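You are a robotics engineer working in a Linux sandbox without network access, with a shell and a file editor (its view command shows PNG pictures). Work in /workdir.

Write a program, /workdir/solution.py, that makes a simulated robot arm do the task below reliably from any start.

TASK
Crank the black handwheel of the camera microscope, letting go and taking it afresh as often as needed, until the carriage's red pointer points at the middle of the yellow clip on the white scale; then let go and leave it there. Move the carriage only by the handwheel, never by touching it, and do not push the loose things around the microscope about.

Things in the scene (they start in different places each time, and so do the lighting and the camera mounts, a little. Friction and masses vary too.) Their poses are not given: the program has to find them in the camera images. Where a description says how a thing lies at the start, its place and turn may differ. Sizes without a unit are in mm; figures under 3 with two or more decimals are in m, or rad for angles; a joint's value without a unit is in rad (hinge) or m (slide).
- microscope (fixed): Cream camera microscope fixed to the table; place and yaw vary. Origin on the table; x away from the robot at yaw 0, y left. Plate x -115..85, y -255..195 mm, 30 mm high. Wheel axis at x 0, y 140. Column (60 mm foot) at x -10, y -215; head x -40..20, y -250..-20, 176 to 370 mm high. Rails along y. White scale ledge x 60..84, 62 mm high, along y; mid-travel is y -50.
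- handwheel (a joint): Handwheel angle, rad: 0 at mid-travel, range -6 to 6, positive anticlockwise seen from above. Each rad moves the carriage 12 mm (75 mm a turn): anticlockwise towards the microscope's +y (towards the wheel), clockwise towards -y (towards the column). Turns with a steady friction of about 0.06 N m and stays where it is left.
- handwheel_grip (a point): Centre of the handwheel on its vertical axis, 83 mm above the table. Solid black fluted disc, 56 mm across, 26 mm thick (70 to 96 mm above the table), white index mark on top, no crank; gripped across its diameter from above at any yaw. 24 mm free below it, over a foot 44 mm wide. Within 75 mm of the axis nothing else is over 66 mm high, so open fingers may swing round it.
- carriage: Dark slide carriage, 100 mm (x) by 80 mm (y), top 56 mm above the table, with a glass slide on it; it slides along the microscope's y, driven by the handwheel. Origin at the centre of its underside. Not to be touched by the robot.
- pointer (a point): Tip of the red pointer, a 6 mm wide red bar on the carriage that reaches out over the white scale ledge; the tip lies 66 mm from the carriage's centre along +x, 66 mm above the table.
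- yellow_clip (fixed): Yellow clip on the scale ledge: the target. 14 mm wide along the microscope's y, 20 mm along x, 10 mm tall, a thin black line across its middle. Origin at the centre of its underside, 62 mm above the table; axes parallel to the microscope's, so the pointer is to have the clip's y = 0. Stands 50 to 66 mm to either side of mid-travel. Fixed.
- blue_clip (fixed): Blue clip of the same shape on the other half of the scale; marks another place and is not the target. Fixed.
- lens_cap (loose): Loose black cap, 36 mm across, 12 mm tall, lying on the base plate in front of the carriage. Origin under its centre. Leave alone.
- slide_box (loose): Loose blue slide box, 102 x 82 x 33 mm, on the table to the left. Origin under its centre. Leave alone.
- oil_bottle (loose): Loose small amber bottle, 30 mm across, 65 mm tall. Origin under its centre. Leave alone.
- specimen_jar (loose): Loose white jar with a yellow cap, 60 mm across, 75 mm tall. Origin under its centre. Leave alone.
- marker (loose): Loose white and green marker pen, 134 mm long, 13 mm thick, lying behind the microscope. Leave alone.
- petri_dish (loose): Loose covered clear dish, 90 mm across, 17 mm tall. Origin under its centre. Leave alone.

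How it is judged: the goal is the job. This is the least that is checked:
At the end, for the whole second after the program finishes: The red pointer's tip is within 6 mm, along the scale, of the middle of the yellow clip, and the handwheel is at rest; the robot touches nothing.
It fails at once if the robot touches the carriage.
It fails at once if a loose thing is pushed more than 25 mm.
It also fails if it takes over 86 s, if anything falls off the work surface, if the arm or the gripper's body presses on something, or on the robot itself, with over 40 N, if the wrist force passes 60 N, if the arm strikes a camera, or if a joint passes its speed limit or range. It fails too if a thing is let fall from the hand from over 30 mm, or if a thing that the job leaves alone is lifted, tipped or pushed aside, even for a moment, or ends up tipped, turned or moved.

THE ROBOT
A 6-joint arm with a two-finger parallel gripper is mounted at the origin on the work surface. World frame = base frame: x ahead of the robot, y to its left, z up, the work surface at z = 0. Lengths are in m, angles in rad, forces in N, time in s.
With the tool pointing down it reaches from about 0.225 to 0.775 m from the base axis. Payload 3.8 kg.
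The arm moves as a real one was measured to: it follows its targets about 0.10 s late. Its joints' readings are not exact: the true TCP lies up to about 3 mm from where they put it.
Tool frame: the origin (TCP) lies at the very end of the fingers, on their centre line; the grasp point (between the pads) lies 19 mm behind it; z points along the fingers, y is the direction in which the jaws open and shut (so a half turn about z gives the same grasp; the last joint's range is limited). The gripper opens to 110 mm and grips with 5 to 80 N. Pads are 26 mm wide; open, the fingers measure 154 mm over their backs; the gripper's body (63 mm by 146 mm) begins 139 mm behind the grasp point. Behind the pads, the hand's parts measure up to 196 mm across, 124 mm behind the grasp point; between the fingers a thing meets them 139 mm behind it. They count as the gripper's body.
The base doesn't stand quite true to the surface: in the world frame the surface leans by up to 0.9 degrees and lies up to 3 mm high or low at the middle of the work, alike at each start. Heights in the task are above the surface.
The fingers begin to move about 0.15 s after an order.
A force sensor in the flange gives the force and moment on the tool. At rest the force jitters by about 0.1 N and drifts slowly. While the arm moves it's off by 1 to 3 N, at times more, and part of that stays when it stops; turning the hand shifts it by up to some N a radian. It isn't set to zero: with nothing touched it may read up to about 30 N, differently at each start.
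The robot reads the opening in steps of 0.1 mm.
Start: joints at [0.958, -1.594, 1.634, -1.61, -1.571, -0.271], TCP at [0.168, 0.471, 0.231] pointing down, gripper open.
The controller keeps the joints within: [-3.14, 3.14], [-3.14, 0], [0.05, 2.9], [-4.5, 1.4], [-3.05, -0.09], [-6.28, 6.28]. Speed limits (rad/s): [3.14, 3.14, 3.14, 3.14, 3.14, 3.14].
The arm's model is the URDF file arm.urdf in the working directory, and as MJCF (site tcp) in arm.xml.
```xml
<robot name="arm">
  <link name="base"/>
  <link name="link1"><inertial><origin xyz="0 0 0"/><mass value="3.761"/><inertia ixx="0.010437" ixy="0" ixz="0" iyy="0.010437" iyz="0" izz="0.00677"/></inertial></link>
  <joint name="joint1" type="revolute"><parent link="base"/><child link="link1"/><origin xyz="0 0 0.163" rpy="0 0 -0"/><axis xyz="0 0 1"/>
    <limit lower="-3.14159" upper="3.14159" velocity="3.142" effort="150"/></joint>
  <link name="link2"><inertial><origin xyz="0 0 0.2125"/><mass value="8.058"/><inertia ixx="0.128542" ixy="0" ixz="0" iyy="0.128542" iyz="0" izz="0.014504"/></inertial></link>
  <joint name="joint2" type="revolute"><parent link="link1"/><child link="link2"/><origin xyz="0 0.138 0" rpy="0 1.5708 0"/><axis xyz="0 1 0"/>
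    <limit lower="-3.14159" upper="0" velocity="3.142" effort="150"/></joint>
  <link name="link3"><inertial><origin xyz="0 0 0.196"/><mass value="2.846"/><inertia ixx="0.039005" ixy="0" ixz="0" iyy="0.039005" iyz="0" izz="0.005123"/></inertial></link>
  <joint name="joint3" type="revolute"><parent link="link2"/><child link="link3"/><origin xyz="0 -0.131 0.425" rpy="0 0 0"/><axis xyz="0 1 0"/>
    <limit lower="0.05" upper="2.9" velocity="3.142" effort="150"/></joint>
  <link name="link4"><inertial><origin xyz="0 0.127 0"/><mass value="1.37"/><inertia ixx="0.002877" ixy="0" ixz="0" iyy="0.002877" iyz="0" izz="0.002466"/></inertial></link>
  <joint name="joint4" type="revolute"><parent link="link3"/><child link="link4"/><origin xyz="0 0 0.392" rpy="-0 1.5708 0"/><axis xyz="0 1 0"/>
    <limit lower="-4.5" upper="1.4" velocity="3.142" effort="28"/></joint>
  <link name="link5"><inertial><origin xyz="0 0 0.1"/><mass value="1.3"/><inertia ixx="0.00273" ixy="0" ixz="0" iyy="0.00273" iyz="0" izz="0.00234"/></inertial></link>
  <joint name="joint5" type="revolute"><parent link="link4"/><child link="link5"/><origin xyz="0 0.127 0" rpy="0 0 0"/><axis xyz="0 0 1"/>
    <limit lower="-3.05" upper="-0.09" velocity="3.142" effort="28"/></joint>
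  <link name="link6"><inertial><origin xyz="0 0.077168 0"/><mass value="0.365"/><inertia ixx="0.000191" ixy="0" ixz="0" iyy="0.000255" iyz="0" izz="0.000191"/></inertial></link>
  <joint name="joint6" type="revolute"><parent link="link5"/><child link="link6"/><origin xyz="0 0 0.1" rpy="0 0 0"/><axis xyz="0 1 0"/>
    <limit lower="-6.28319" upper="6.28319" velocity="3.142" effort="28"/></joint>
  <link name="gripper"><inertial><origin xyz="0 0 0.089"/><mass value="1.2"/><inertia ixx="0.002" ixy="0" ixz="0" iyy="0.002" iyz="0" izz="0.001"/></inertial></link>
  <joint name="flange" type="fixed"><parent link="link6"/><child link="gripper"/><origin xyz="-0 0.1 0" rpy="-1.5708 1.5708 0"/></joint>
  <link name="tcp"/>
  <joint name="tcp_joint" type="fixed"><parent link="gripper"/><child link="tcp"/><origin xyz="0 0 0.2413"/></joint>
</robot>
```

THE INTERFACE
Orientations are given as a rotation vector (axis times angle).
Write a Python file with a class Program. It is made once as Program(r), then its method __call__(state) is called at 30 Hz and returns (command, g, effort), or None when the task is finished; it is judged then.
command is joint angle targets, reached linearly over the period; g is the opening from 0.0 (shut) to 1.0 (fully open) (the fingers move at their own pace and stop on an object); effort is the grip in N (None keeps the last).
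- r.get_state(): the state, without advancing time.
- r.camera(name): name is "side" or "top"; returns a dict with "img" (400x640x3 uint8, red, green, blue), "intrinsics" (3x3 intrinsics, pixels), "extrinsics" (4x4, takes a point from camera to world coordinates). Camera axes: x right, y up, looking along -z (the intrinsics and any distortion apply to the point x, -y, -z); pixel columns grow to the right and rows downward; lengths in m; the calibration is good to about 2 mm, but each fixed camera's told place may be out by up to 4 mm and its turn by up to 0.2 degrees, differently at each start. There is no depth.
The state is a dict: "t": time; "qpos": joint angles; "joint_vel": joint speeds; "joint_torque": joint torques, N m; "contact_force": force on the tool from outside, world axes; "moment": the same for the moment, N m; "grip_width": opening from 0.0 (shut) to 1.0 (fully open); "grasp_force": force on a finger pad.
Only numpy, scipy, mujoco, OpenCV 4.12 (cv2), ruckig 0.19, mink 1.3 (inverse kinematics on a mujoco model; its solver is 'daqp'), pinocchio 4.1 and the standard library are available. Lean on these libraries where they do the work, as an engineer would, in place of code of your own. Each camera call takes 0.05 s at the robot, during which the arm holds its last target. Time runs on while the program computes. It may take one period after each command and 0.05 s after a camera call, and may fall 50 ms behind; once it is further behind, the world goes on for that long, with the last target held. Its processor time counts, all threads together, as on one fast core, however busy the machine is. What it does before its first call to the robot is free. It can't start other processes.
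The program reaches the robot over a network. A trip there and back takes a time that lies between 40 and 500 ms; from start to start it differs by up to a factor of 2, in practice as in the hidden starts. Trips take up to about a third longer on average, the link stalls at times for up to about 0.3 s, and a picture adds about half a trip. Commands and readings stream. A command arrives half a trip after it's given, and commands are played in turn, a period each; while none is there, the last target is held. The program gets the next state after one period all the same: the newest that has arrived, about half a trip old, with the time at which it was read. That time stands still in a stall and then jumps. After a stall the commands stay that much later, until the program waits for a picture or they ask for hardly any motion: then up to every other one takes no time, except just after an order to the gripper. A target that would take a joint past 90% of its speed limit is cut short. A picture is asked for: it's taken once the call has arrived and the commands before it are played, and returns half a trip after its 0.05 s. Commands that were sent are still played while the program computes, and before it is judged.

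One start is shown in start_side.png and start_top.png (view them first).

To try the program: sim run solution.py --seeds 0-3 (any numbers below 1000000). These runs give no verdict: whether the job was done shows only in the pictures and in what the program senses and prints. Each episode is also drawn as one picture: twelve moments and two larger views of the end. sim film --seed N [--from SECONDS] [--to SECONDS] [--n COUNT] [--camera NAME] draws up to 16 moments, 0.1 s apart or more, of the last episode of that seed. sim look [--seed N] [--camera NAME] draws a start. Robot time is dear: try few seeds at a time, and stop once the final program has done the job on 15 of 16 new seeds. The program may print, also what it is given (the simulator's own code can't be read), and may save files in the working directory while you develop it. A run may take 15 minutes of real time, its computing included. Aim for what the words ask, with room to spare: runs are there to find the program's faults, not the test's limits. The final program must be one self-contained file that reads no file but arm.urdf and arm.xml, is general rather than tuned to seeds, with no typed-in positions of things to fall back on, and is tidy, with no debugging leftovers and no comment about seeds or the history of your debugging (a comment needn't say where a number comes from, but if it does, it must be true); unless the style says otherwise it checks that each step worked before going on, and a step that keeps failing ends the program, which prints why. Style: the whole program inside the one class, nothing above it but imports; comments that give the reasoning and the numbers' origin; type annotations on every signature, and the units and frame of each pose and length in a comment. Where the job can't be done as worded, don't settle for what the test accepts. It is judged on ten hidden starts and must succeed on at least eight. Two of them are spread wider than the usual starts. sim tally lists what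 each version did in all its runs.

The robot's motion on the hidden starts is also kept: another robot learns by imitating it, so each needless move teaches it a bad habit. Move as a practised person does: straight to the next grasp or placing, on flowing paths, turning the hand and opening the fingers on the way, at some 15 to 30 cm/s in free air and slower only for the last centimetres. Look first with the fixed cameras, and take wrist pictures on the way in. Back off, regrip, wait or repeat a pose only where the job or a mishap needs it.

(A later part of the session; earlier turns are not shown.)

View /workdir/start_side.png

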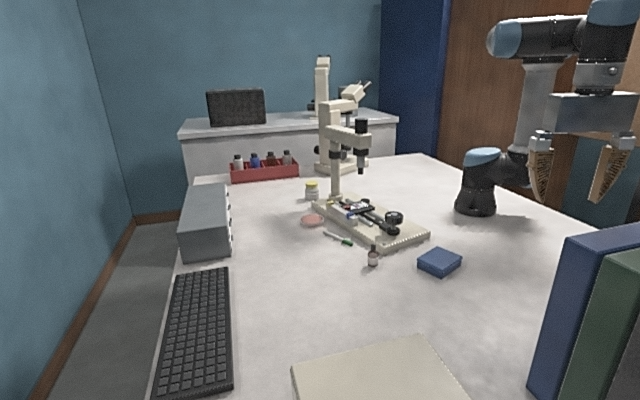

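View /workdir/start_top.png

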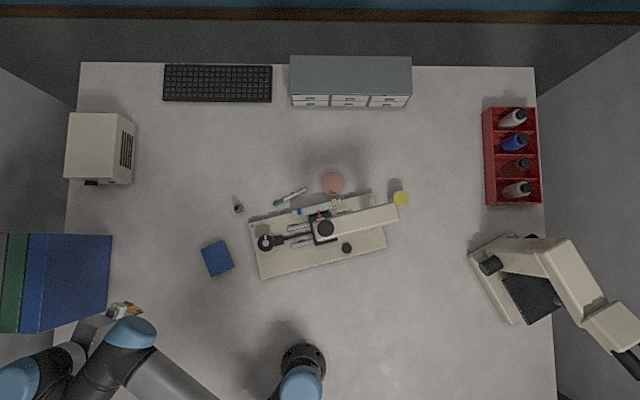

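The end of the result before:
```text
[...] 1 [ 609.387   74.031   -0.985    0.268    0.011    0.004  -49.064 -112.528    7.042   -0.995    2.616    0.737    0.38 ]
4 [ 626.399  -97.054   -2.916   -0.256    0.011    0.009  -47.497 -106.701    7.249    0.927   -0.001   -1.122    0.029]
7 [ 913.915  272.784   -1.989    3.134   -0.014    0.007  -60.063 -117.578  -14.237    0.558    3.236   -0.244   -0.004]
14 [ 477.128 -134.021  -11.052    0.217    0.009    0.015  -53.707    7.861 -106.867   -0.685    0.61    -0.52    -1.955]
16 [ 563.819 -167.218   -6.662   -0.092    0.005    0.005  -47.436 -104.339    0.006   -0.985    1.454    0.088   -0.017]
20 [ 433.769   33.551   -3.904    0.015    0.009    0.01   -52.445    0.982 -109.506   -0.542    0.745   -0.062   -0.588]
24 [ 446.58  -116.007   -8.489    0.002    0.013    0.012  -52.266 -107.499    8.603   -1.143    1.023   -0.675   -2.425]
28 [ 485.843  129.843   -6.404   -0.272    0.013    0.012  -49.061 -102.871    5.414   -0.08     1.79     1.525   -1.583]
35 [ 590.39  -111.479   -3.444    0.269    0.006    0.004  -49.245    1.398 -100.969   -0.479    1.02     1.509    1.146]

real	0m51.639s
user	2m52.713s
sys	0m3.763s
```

```bash
cd /workdir; python - <<'E'
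s=open('dev/model.py').read()
s=s.replace("HP=3.","""HP=3.
import os
if os.path.exists('/workdir/data/geo.pkl'):
    _g=pickle.load(open('/workdir/data/geo.pkl','rb'));PARTS.update(_g[0]);PSF.update(_g[1])
if 'm' not in PSF:PSF.update(c=.8,d=2.,m=.5)
GREY=dict(plate=.8,cfoot=.8,column=.8,rail1=.6,rail2=.6,spring1=.7,spring2=.7,slide=.8,ledge=.8,yclip=.7,hub=.7,index=.8,beam=.8,stain=.4,block=.4)""")
s=s.replace("def fc(a):return G(a,PSF['c'])","def fc(a):return (1-PSF['m'])*G(a,PSF['c'])+PSF['m']*G(a,PSF['d'])")
s=s.replace("best.append((min(b,sc.max()),np.array([w[0]+.14*np.sin(yaw),w[1]-.14*np.cos(yaw),yaw])))","""q=np.array([w[0]+.14*np.sin(yaw),w[1]-.14*np.cos(yaw),yaw]);p=np.zeros(13);p[:2]=q[:2]*1000;p[3]=yaw;p[6:9]=-50,8,-108
        L=labels(dict(c,side=False,sh=slice(9,11),S=1,roi=(0,0,640,400)),p);T=np.repeat([GREY.get(n,.1) for n in PARTS],3)[L[L>0]-1]
        best.append((np.corrcoef(T,lg[L>0])[0,1],q))""")
a=s.index("def jac");b=s.index("def fit")
s=s[:a]+'''def jac(v,p):
    J=np.zeros((v['obs'].size,13));D=np.diag(STEP)
    for k in [3,4,5,6,7,8,*range(13)[v['sh']]]:J[:,k]=(res(v,p-D[k])-res(v,p+D[k]))/2/STEP[k]
    c=np.array([0,50,60.])
    J[:,:3]=J[:,v['sh']]@np.array([(pix(v,p+D[k],c)-pix(v,p,c))/STEP[k] for k in range(3)]).T
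    return J
'''+s[b:]
open('dev/model.py','w').write(s)
E
sed -i "s/'k','c'\]/'k','c','d','m']/" dev/geo.py
export OMP_NUM_THREADS=1 OPENBLAS_NUM_THREADS=1; python dev/model.py | cut -c1-60; time python dev/geo.py; python dev/model.py >/dev/null
```

View /workdir/pics/z.png

```text
0 0.72 0.3 [493.725 -46.825  -0.778  -0.293   0.011   0.007 
1 0.71 0.3 [ 604.156   76.562   -0.968    0.268    0.012    
4 0.77 0.36 [ 628.348  -99.931   -1.628   -0.256    0.008   
7 0.63 0.27 [ 624.414   43.179   -2.176   -0.162    0.009   
14 0.69 0.38 [ 476.972 -132.589   -0.869    0.215    0.004  
16 0.75 0.38 [ 561.256 -163.622   -2.132   -0.091    0.004  
20 0.73 0.41 [ 432.697   34.493   -0.63     0.013    0.008  
24 0.72 0.27 [ 445.767 -114.782    0.507    0.002    0.008  
28 0.61 0.44 [ 480.129  128.585   -0.939   -0.278    0.008  
35 0.79 0.21 [ 586.368 -108.126   -2.444    0.268    0.008  
0 152314.02 4.254086554589409
1 151562.05 3.475431357766554
2 151213.94 2.6147970564744645
3 151044.58 2.103167419078657
4 150843.81 1.7526995061878472
5 150687.92 1.2803362323848786
6 150506.58 0.915425771352361
7 150388.64 0.6435527095739516
8 150401.88 0.7534699751005878
9 150461.38 0.5396768557182117
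10 150321.66 0.40455692774943486
11 150401.44 0.4933732006212887
12 150340.28 0.6170508627443407
13 150287.73 0.8128962366859941
plate [-115   85 -255  195    0   30]
cfoot [ -40.    20.  -245.  -185.    30.    49.4]
column [ -29.     9.  -234.  -196.    49.4  275. ]
rail1 [ -36.   -23.6 -164.8   67.1   30.    43.5]
screw [  -5.8    5.8 -166.8   90.    31.9   48.3]
rail2 [  23.6   36.  -164.8   67.1   30.    43.5]
carriage [-50.   50.  -40.   40.   43.8  56. ]
spring1 [-34.2  15.  -22.  -18.4  56.   60.5]
slide [-37.8  38.2 -12.9  12.9  56.   58.9]
stain [-5.9 14.4 -8.4  8.4 58.9 58.9]
spring2 [-34.2  15.   18.4  22.   56.   60.5]
block [36.4 50.5 -7.9  7.9 56.  66.5]
ledge [  60.    84.  -135.2   35.2   30.    62. ]
bar [50.  64.5 -3.   3.  62.8 68.1]
ytab [83.7 87.5 -7.   7.  52.6 62. ]
yclip [65.5 87.5 -7.   7.  62.  71.2]
yline [65.5 76.7 -0.5  0.5 71.2 71.2]
btab [83.7 87.5 -7.   7.  52.6 62. ]
bclip [65.5 87.5 -7.   7.  62.  71.2]
bline [65.5 76.7 -0.5  0.5 71.2 71.2]
gear [-16.3  16.3  88.2 122.   30.   45.2]
foot [-22.   22.  118.  162.   30.   43.4]
shaft [ -7.2   7.2 132.8 147.2  43.4  70. ]
wheel [-27.1  27.1 112.9 167.1  70.   96. ]
hub [-11.   11.  129.  151.   96.   98.5]
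index [13.2 25.1 -3.   3.  96.  97. ]
beam [ -34.1   13.7 -245.   -19.1  271.1  322.4]
camera [-30.9  11.2 -69.  -27.2 322.4 372.3]
{'a': 0.7611082914236457, 'b': 1.000905815415403, 'k': 1.4990764339509626, 'c': 1.1924811357693, 'd': 1.8284076663316406, 'm': 1.0569007551253113}
0 [ 493.804  -46.488   -0.801   -0.293    0.011    0.008  -46.286 -100.137   15.118    0.281   -0.364    0.42     0.376]
1 [ 604.201   76.713   -0.951    0.267    0.011    0.009  -49.063 -112.776    7.038   -0.224    1.148   -1.025    0.195]
4 [ 628.166  -99.967   -1.64    -0.256    0.007    0.008  -47.404 -105.897    7.284    0.12     0.543   -0.475    0.564]
7 [ 624.099   43.231   -2.173   -0.161    0.009    0.012  -52.979 -106.448   13.818    0.384    0.129    0.01     0.753]
14 [ 477.026 -132.509   -0.847    0.216    0.004    0.016  -52.67     8.58  -105.068   -0.161    0.733   -0.814    0.289]
16 [ 561.167 -163.607   -2.12    -0.093    0.004    0.008  -46.979 -103.712    0.425    0.072    0.838   -0.818    0.799]
20 [ 432.703   34.34    -0.581    0.014    0.007    0.013  -52.394    1.216 -108.675   -0.114    0.484   -0.474    0.209]
24 [ 445.89  -114.596    0.723    0.002    0.009    0.013  -51.61  -105.508    9.475   -0.539    0.896   -1.11    -0.424]
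28 [ 479.956  128.688   -0.812   -0.274    0.008    0.018  -49.032 -102.252    5.769    0.025    0.324   -0.274    0.248]
35 [ 586.297 -108.145   -2.468    0.268    0.006    0.008  -49.268    1.416 -100.834    0.471   -0.131    0.219    1.075]

real	1m6.810s
user	3m33.217s
sys	0m5.302s
```

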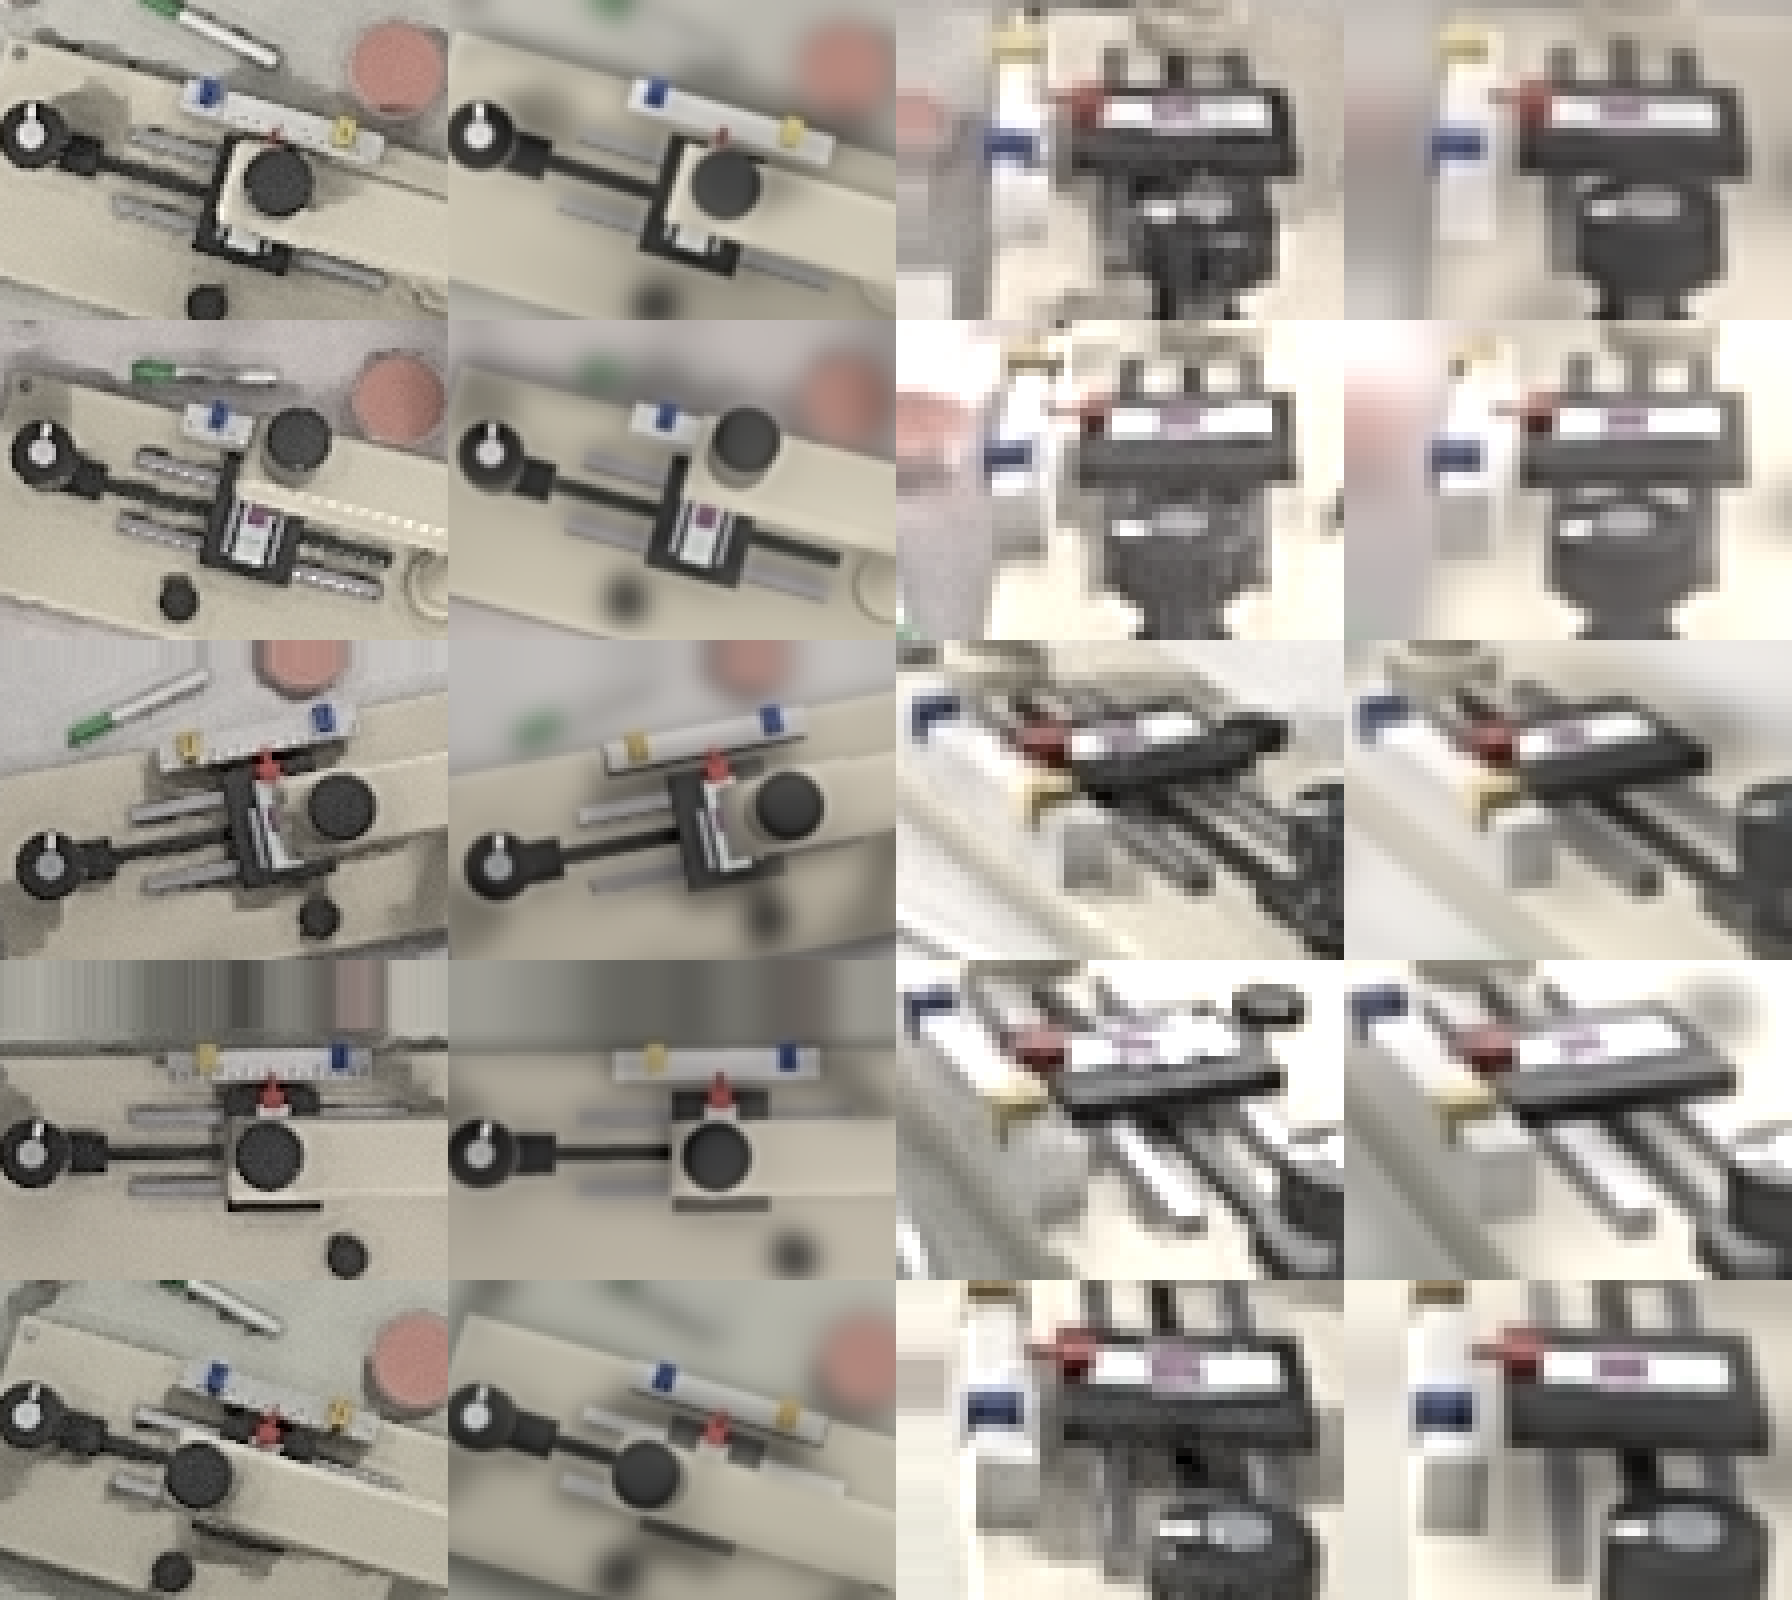

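```bash
cd /workdir; cat > dev/scan.py <<'E'
import model as M,numpy as np,pickle
from model import *
np.set_printoptions(precision=1,suppress=True,linewidth=200)
P=pickle.load(open('data/geo.pkl','rb'))[2]
def scan(c,n,p,k,sig,win):
    p=p.copy();mid=-50+58*np.sign(p[k]+50)
    v=dict(c,side=n=='side',sh=slice(11,13) if n=='side' else slice(9,11),S=16)
    u=pix(v,p,np.array([76,mid,67.]));a=np.rint(u).astype(int)-10;v['roi']=(*a,21,21)
    v['idx']=np.kron(np.arange(441).reshape(21,21)*NL,np.ones((16,16),int))
    y=cv2.cvtColor(c['img'][a[1]:a[1]+21,a[0]:a[0]+21],cv2.COLOR_RGB2YCrCb).reshape(-1,3)
    Y,X=np.mgrid[:21,:21];w=np.exp(-((X+a[0]-u[0])**2+(Y+a[1]-u[1])**2)/4/(win if n=='side' else 5)**2).ravel()
    ys=mid+np.arange(-12,12.1,.5);E=[]
    for p[k] in ys:
        C=cover(v,p);C=C[...,C.any((0,1))];e=0
        for j,B in enumerate((fl(C),fc(C),fc(C))):
            B=B.reshape(441,-1)*w[:,None]/sig[j];t=(y[:,j]-y[:,j].mean())*w/sig[j]
            g=B.T@t;e+=t@t-g@np.linalg.solve(B.T@B+np.eye(len(g))/60**2,g)
        E.append(e)
    E=np.array(E);return ys,E
D={s:load(s) for s in P}
for cs in(1.,1.4,1.8):
  PSF.update(m=0,c=cs)
  for sig,win in(((6,2,2),3),((6,2,2),2),((12,2,2),3),((100,2,2),3),((6,100,100),3)):
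    R=[]
    for k in(7,8):
        for s in P:
            ys,a=scan(D[s]['top'],'top',P[s],k,sig,win);ys,b=scan(D[s]['side'],'side',P[s],k,sig,win)
            R.append([ys[a.argmin()]-P[s][k],ys[b.argmin()]-P[s][k],b.min(),np.ptp(a)])
    R=np.array(R).T;print(cs,sig,win,R[2].mean());print(' top',R[0]);print(' side',R[1])
E
export OMP_NUM_THREADS=1 OPENBLAS_NUM_THREADS=1; time python dev/scan.py
```

```text
1.0 (6, 2, 2) 3 350.76079257541085
 top [-0.9 14.8  7.4  3.9  0.9  0.2  0.8  0.  -0.7  0.1 -1.1 -0.   0.2  0.2 -0.9 -0.4 -0.3 -0.5  2.2 -0.7]
 side [ 1.6  0.3  2.4 -1.1 -1.1 -0.3 13.8  6.  -2.7 -0.4  4.9 -1.  -2.3 -1.3 -6.4 -4.4 -4.8 -5.  -2.8 -3.7]
1.0 (6, 2, 2) 2 106.54972358060652
 top [-0.9 14.8  7.4  3.9  0.9  0.2  0.8  0.  -0.7  0.1 -1.1 -0.   0.2  0.2 -0.9 -0.4 -0.3 -0.5  2.2 -0.7]
 side [ 1.6  0.3  1.9 -2.1 -1.1 -0.3 -0.7  5.  -2.7 -0.4  4.9 -1.  -2.8 -0.8 -6.4 -4.4 -5.3 -5.  -2.8 -3.7]
1.0 (12, 2, 2) 3 103.61782818340555
 top [-0.9 15.3  7.4 10.4  0.9 -0.3  0.8  3.   0.3  0.1 -0.6 -0.  -0.3  0.2 -0.9 -0.4 -0.3 -0.5  1.2 -0.2]
 side [ 1.6  0.3  0.4 -2.1 -1.1 -0.3 -0.7  5.  -3.2 -0.4  4.9 -1.  -2.3 -1.3 -5.9 -4.4 -4.3 -4.5 -2.8 -3.7]
1.0 (100, 2, 2) 3 14.45985159275414
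 top [-0.9 15.8  7.4 10.4 -0.1 -0.8  0.8  3.5  0.3  0.1 -0.1  0.5 -0.3  1.2 -1.9 -0.4 -0.3  0.5  1.2 -1.2]
 side [-3.4 -2.7 -3.1 -6.1 -3.1  1.2 -4.7  0.5 -5.2 -3.4 -0.1 -0.5 -3.8 -2.8 -5.9  0.1 -3.8 -1.  -3.8 -3.7]
1.0 (6, 100, 100) 3 336.4325247977208
 top [-0.9 11.8  8.9  3.9  2.4  0.7 -1.7 -4.5 -1.7 -0.9 -1.6 -0.   0.2 -0.3 -0.4 -0.4 -0.3 -1.   2.2 -0.7]
 side [ 1.6  0.3  4.9 -1.1 -1.1 -0.3 13.8  7.  -2.7  0.1  4.9 -1.  -2.3 -1.3 -6.4 -4.4 -4.8 -5.  -2.8 -3.7]
1.4 (6, 2, 2) 3 342.2554217287508
 top [-0.9 14.8  4.9  3.9  0.9  0.7  0.3  0.  -0.7 -0.4 -1.1 -0.   0.2 -0.3 -0.4 -0.4 -0.3 -0.5  2.2 -0.7]
 side [ 1.6  0.3  2.4 -1.1 -1.1 -0.3 13.8  7.  -2.7 -0.4  4.9 -1.  -2.3 -1.3 -6.4 -4.4 -4.8 -5.  -2.8 -3.7]
1.4 (6, 2, 2) 2 103.9977987036466
 top [-0.9 14.8  4.9  3.9  0.9  0.7  0.3  0.  -0.7 -0.4 -1.1 -0.   0.2 -0.3 -0.4 -0.4 -0.3 -0.5  2.2 -0.7]
 side [ 1.6  0.3  1.9 -2.1 -1.1 -0.3 -0.7  5.  -2.7 -0.4  4.9 -1.  -2.8 -0.8 -6.4 -4.4 -5.3 -5.  -2.8 -3.7]
1.4 (12, 2, 2) 3 95.94261233743275
 top [-0.4 15.8  4.9 10.4  0.9  0.2  0.3  3.   0.3  0.1 -0.6 -0.  -0.3  0.2 -0.9 -0.4 -0.3 -0.5  1.2 -0.2]
 side [ 1.6  0.3  1.9 -1.6 -1.1 -0.3 -0.7  5.  -2.7 -0.4  4.9 -1.  -2.3 -1.3 -5.9 -4.4 -4.3 -4.5 -2.3 -3.7]
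1.4 (100, 2, 2) 3 7.923409999861446
 top [-0.4 16.8  4.9 10.4  0.4  0.2  0.8  3.5  0.3  0.1 -0.1  0.5 -0.3  0.7 -1.9 -0.4 -0.3  0.5  1.2 -0.2]
 side [-2.9 -3.7 -2.6 -5.1 -2.1  1.2 -2.7  0.5 -4.7 -1.9  4.4 -0.5 -3.3 -2.3 -5.9 -0.9 -2.8 -1.  -3.8 -3.7]
1.4 (6, 100, 100) 3 336.44158785338294
 top [-0.9 11.8  8.9  3.9  2.4  0.7 -1.7 -4.5 -1.7 -0.9 -1.6 -0.   0.2 -0.3 -0.4 -0.4 -0.3 -1.   2.2 -0.7]
 side [ 1.6  0.3  4.9 -1.1 -1.1 -0.3 13.8  7.  -2.7  0.1  4.9 -1.  -2.3 -1.3 -6.4 -4.4 -4.8 -5.  -2.8 -3.7]
1.8 (6, 2, 2) 3 339.73788863628477
 top [-0.4 15.3  4.9 10.4  1.4  0.7 -0.2 -4.  -1.2  0.1 -1.1 -0.   0.2 -0.3 -0.4 -0.4 -0.3 -0.5  2.2 -0.2]
 side [ 1.6  0.3  4.9 -1.1 -1.1 -0.3 13.8  7.  -2.7  0.1  4.9 -1.  -2.3 -1.3 -6.4 -4.4 -4.8 -5.  -2.8 -3.7]
1.8 (6, 2, 2) 2 103.47456167818405
 top [-0.4 15.3  4.9 10.4  1.4  0.7 -0.2 -4.  -1.2  0.1 -1.1 -0.   0.2 -0.3 -0.4 -0.4 -0.3 -0.5  2.2 -0.2]
 side [ 1.6  0.3  1.9 -2.1 -1.1 -0.3 -0.7  5.  -2.7 -0.4  4.9 -1.  -2.8 -0.8 -6.4 -4.4 -5.3 -5.  -2.8 -3.7]
1.8 (12, 2, 2) 3 93.88205950019832
 top [-0.4 15.8  3.9 10.4  0.9  0.7  0.3  3.5 -0.7  0.1 -0.6 -0.  -0.3  0.2 -0.4 -0.4 -0.3 -0.5  0.7  0.3]
 side [ 1.6  0.3  1.9 -1.1 -1.1 -0.3 -0.2  6.  -2.7 -0.4  4.9 -1.  -2.3 -1.3 -5.9 -4.4 -4.3 -5.  -2.3 -3.7]
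1.8 (100, 2, 2) 3 6.239295894508059
 top [-0.4 16.8  3.9 10.4  0.9  1.2  0.3  4.5 -0.2  0.1 -0.1  0.5 -0.3  1.2 -0.9 -0.4  0.2  1.   0.2  0.8]
 side [ 1.1 -5.2  0.4 -2.1  0.4  1.2 -0.7 -0.5 -1.7  0.1  2.4 -0.5 -1.8 -0.8 -5.4 -2.4 -2.8 -4.  -2.3 -3.7]
1.8 (6, 100, 100) 3 336.4531104161733
 top [-0.9 11.8  8.9  3.9  2.4  0.7 -1.7 -4.5 -1.7 -0.9 -1.6 -0.   0.2 -0.3 -0.4 -0.4 -0.3 -1.   2.2 -0.7]
 side [ 1.6  0.3  4.9 -1.1 -1.1 -0.3 13.8  7.  -2.7  0.1  4.9 -1.  -2.3 -1.3 -6.4 -4.4 -4.8 -5.  -2.8 -3.7]

real	0m30.594s
user	0m30.362s
sys	0m0.099s
```

```bash
cd /workdir; cat > dev/edge.py <<'E'
from coarse import *
np.set_printoptions(precision=2,suppress=True,linewidth=200)
out=np.full((1300,1800,3),255,'u1')
for k,s in enumerate((0,1,4,7)):
    g=load(s)['top']['img'].mean(2);e=[]
    for u in range(425,525):
        c=g[35:95,u];i=np.diff(c).argmax();w=c[i-3:i+5];lo=c[i-5:i-2].mean();hi=c[i+4:i+7].mean()
        e.append(35+i+4.5-((w-lo)/(hi-lo)).sum())
    e=np.array(e);m=int(np.median(e))
    for j in range(-2,3):cv2.line(out,(0,150+k*320+j*60),(900,150+k*320+j*60),(200,200,200))
    for j,x in enumerate(e):cv2.circle(out,(j*9,int(np.clip(150+k*320+(x-m-.5)*60,0,1300))),3,(0,0,255),-1)
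    out[k*320:k*320+144,900:]=cv2.resize(g[m-8:m+8,425:525]*1.4,None,fx=9,fy=9,interpolation=0).clip(0,255)[...,None]
    if k==1:print(g[m-3:m+5,430:470].round().astype(int))
cv2.imwrite('pics/z.png',out)
E
python dev/edge.py
```

View /workdir/pics/z.png

```text
[[ 50  49  50  54  46  49  52  54  50  48  52  48  53  47  53  50  50  52  47  44  49  53  50  51  52  46  54  48  48  53  50  42  53  44  42  48  43  44  47  50]
 [ 48  43  49  48  45  48  49  51  47  48  50  53  44  52  55  48  46  47  53  47  45  49  50  44  46  48  48  47  44  46  41  48  45  45  46  46  46  41  45  42]
 [ 44  44  41  43  43  43  43  41  50  37  47  43  46  40  44  38  41  42  45  41  44  42  40  44  37  39  34  35  40  41  35  44  38  39  38  38  31  37  37  33]
 [ 27  21  30  27  27  28  27  36  29  29  28  32  23  25  26  29  34  26  23  32  38  41  41  41  40  40  40  38  44  42  40  43  46  56  58  56  60  61  65  66]
 [ 96 102 102 101 103 111 113 109 114 115 112 115 117 120 124 120 121 121 122 126 123 125 125 122 126 125 126 125 126 130 127 127 127 128 130 127 130 128 127 132]
 [138 138 138 134 135 136 135 136 132 132 134 134 136 134 135 135 134 137 136 138 134 134 138 139 134 133 132 136 136 134 136 136 135 137 133 135 136 136 138 133]
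 [135 135 136 136 133 131 129 128 128 127 129 131 128 126 130 126 130 131 130 129 130 129 128 130 129 126 124 124 123 128 129 130 129 128 127 126 130 129 131 128]
 [131 132 131 130 129 127 129 128 126 127 126 126 126 126 128 126 124 126 124 125 126 123 126 127 124 124 126 125 125 124 123 129 128 126 124 125 128 126 126 126]]
```

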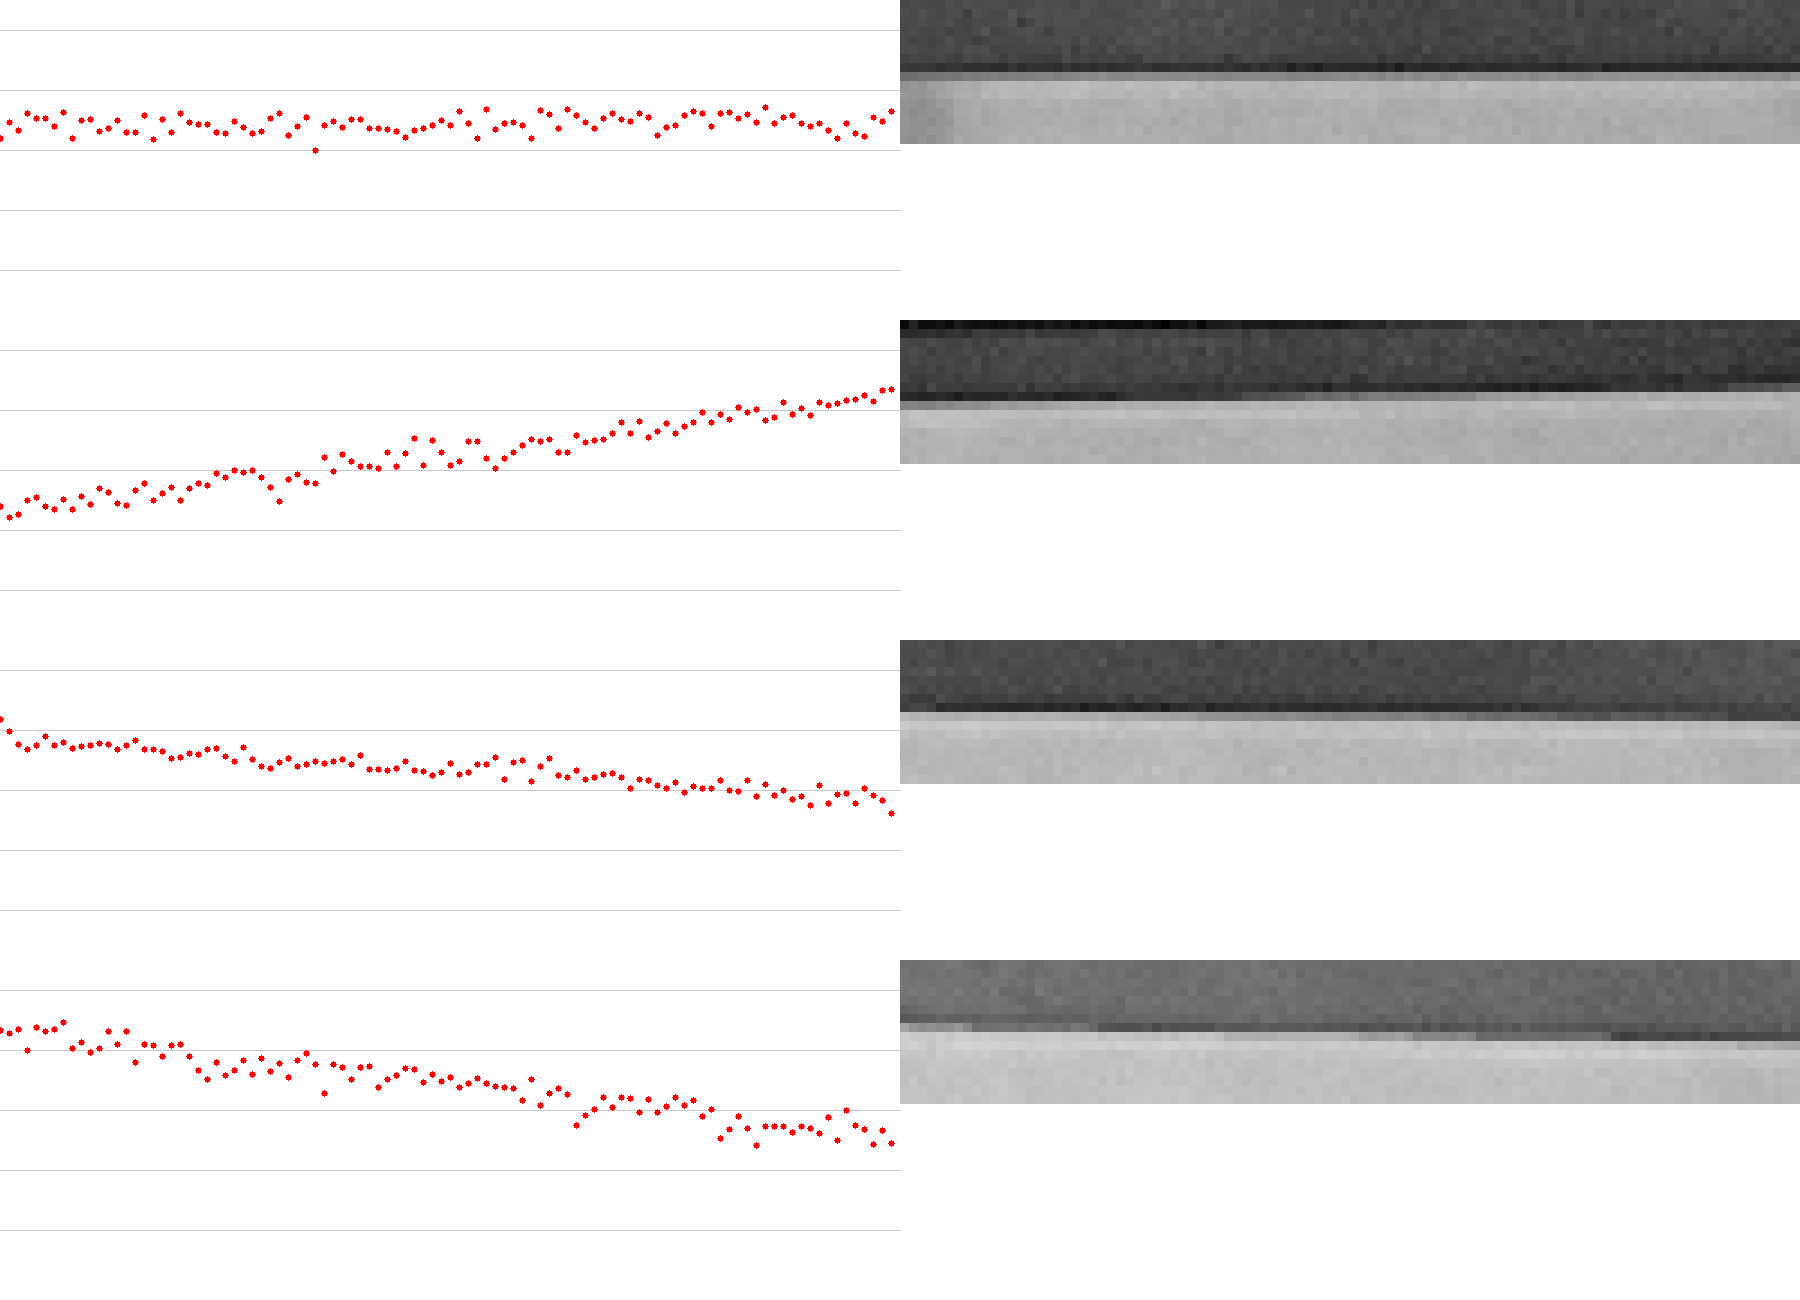

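```bash
cd /workdir; cat > dev/clips.py <<'E'
from model import *
P=pickle.load(open('data/geo.pkl','rb'))[2];rows=[]
Z=16
for k,nm in((7,'yclip'),(8,'bclip')):
  for mode in (0,1,2):
    t=[]
    for s,p in P.items():
        n='top' if mode==2 else 'side'
        c=load(s)[n];v=dict(c,sh=slice(9,11) if mode==2 else slice(11,13));a=np.rint(pix(v,p,np.array([76,p[k],67.]))).astype(int)-[6,7]
        im=c['img'][a[1]:a[1]+15,a[0]:a[0]+12]
        if mode==1:im=np.repeat((128+1.5*(im[...,2]-im[...,:2].mean(2)))[...,None],3,2)
        im=cv2.resize(im[...,::-1].clip(0,255).astype('u1'),None,fx=Z,fy=Z,interpolation=0)
        x0,x1,y0,y1,z0,z1=PARTS[nm][2:]
        for Q in([[x0,y0,z1],[x1,y0,z1],[x1,y1,z1],[x0,y1,z1]],[[x0,y1,z0],[x1,y1,z0],[x1,y1,z1],[x0,y1,z1]]):
            cv2.polylines(im,[((pix(v,p,np.array(Q)+[0,p[k],0])-a+.5)*Z).astype('i4')],True,(0,0,255))
        cv2.putText(im,str(s),(3,15),0,.5,(0,255,0));t.append(im)
    rows.append(np.hstack(t))
cv2.imwrite('pics/z.png',np.vstack(rows))
d=pickle.load(open('data/s4.pkl','rb'))['side'];n=cv2.cvtColor(d[0]['img'].astype('f4')-d[1]['img'],cv2.COLOR_RGB2YCrCb)[250:,240:500];n-=n.mean((0,1))
for j in range(3):print([round(float((n[:,:-6,j]*n[:,i:i-6,j]).mean()),2) for i in range(6)])
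E
python dev/clips.py
```

View /workdir/pics/z.png

```text
[7.17, -0.61, -0.1, -0.04, 0.05, 0.01]
[0.08, 0.0, 0.0, 0.0, 0.0, 0.0]
[0.06, 0.0, 0.0, 0.0, 0.0, -0.0]
```

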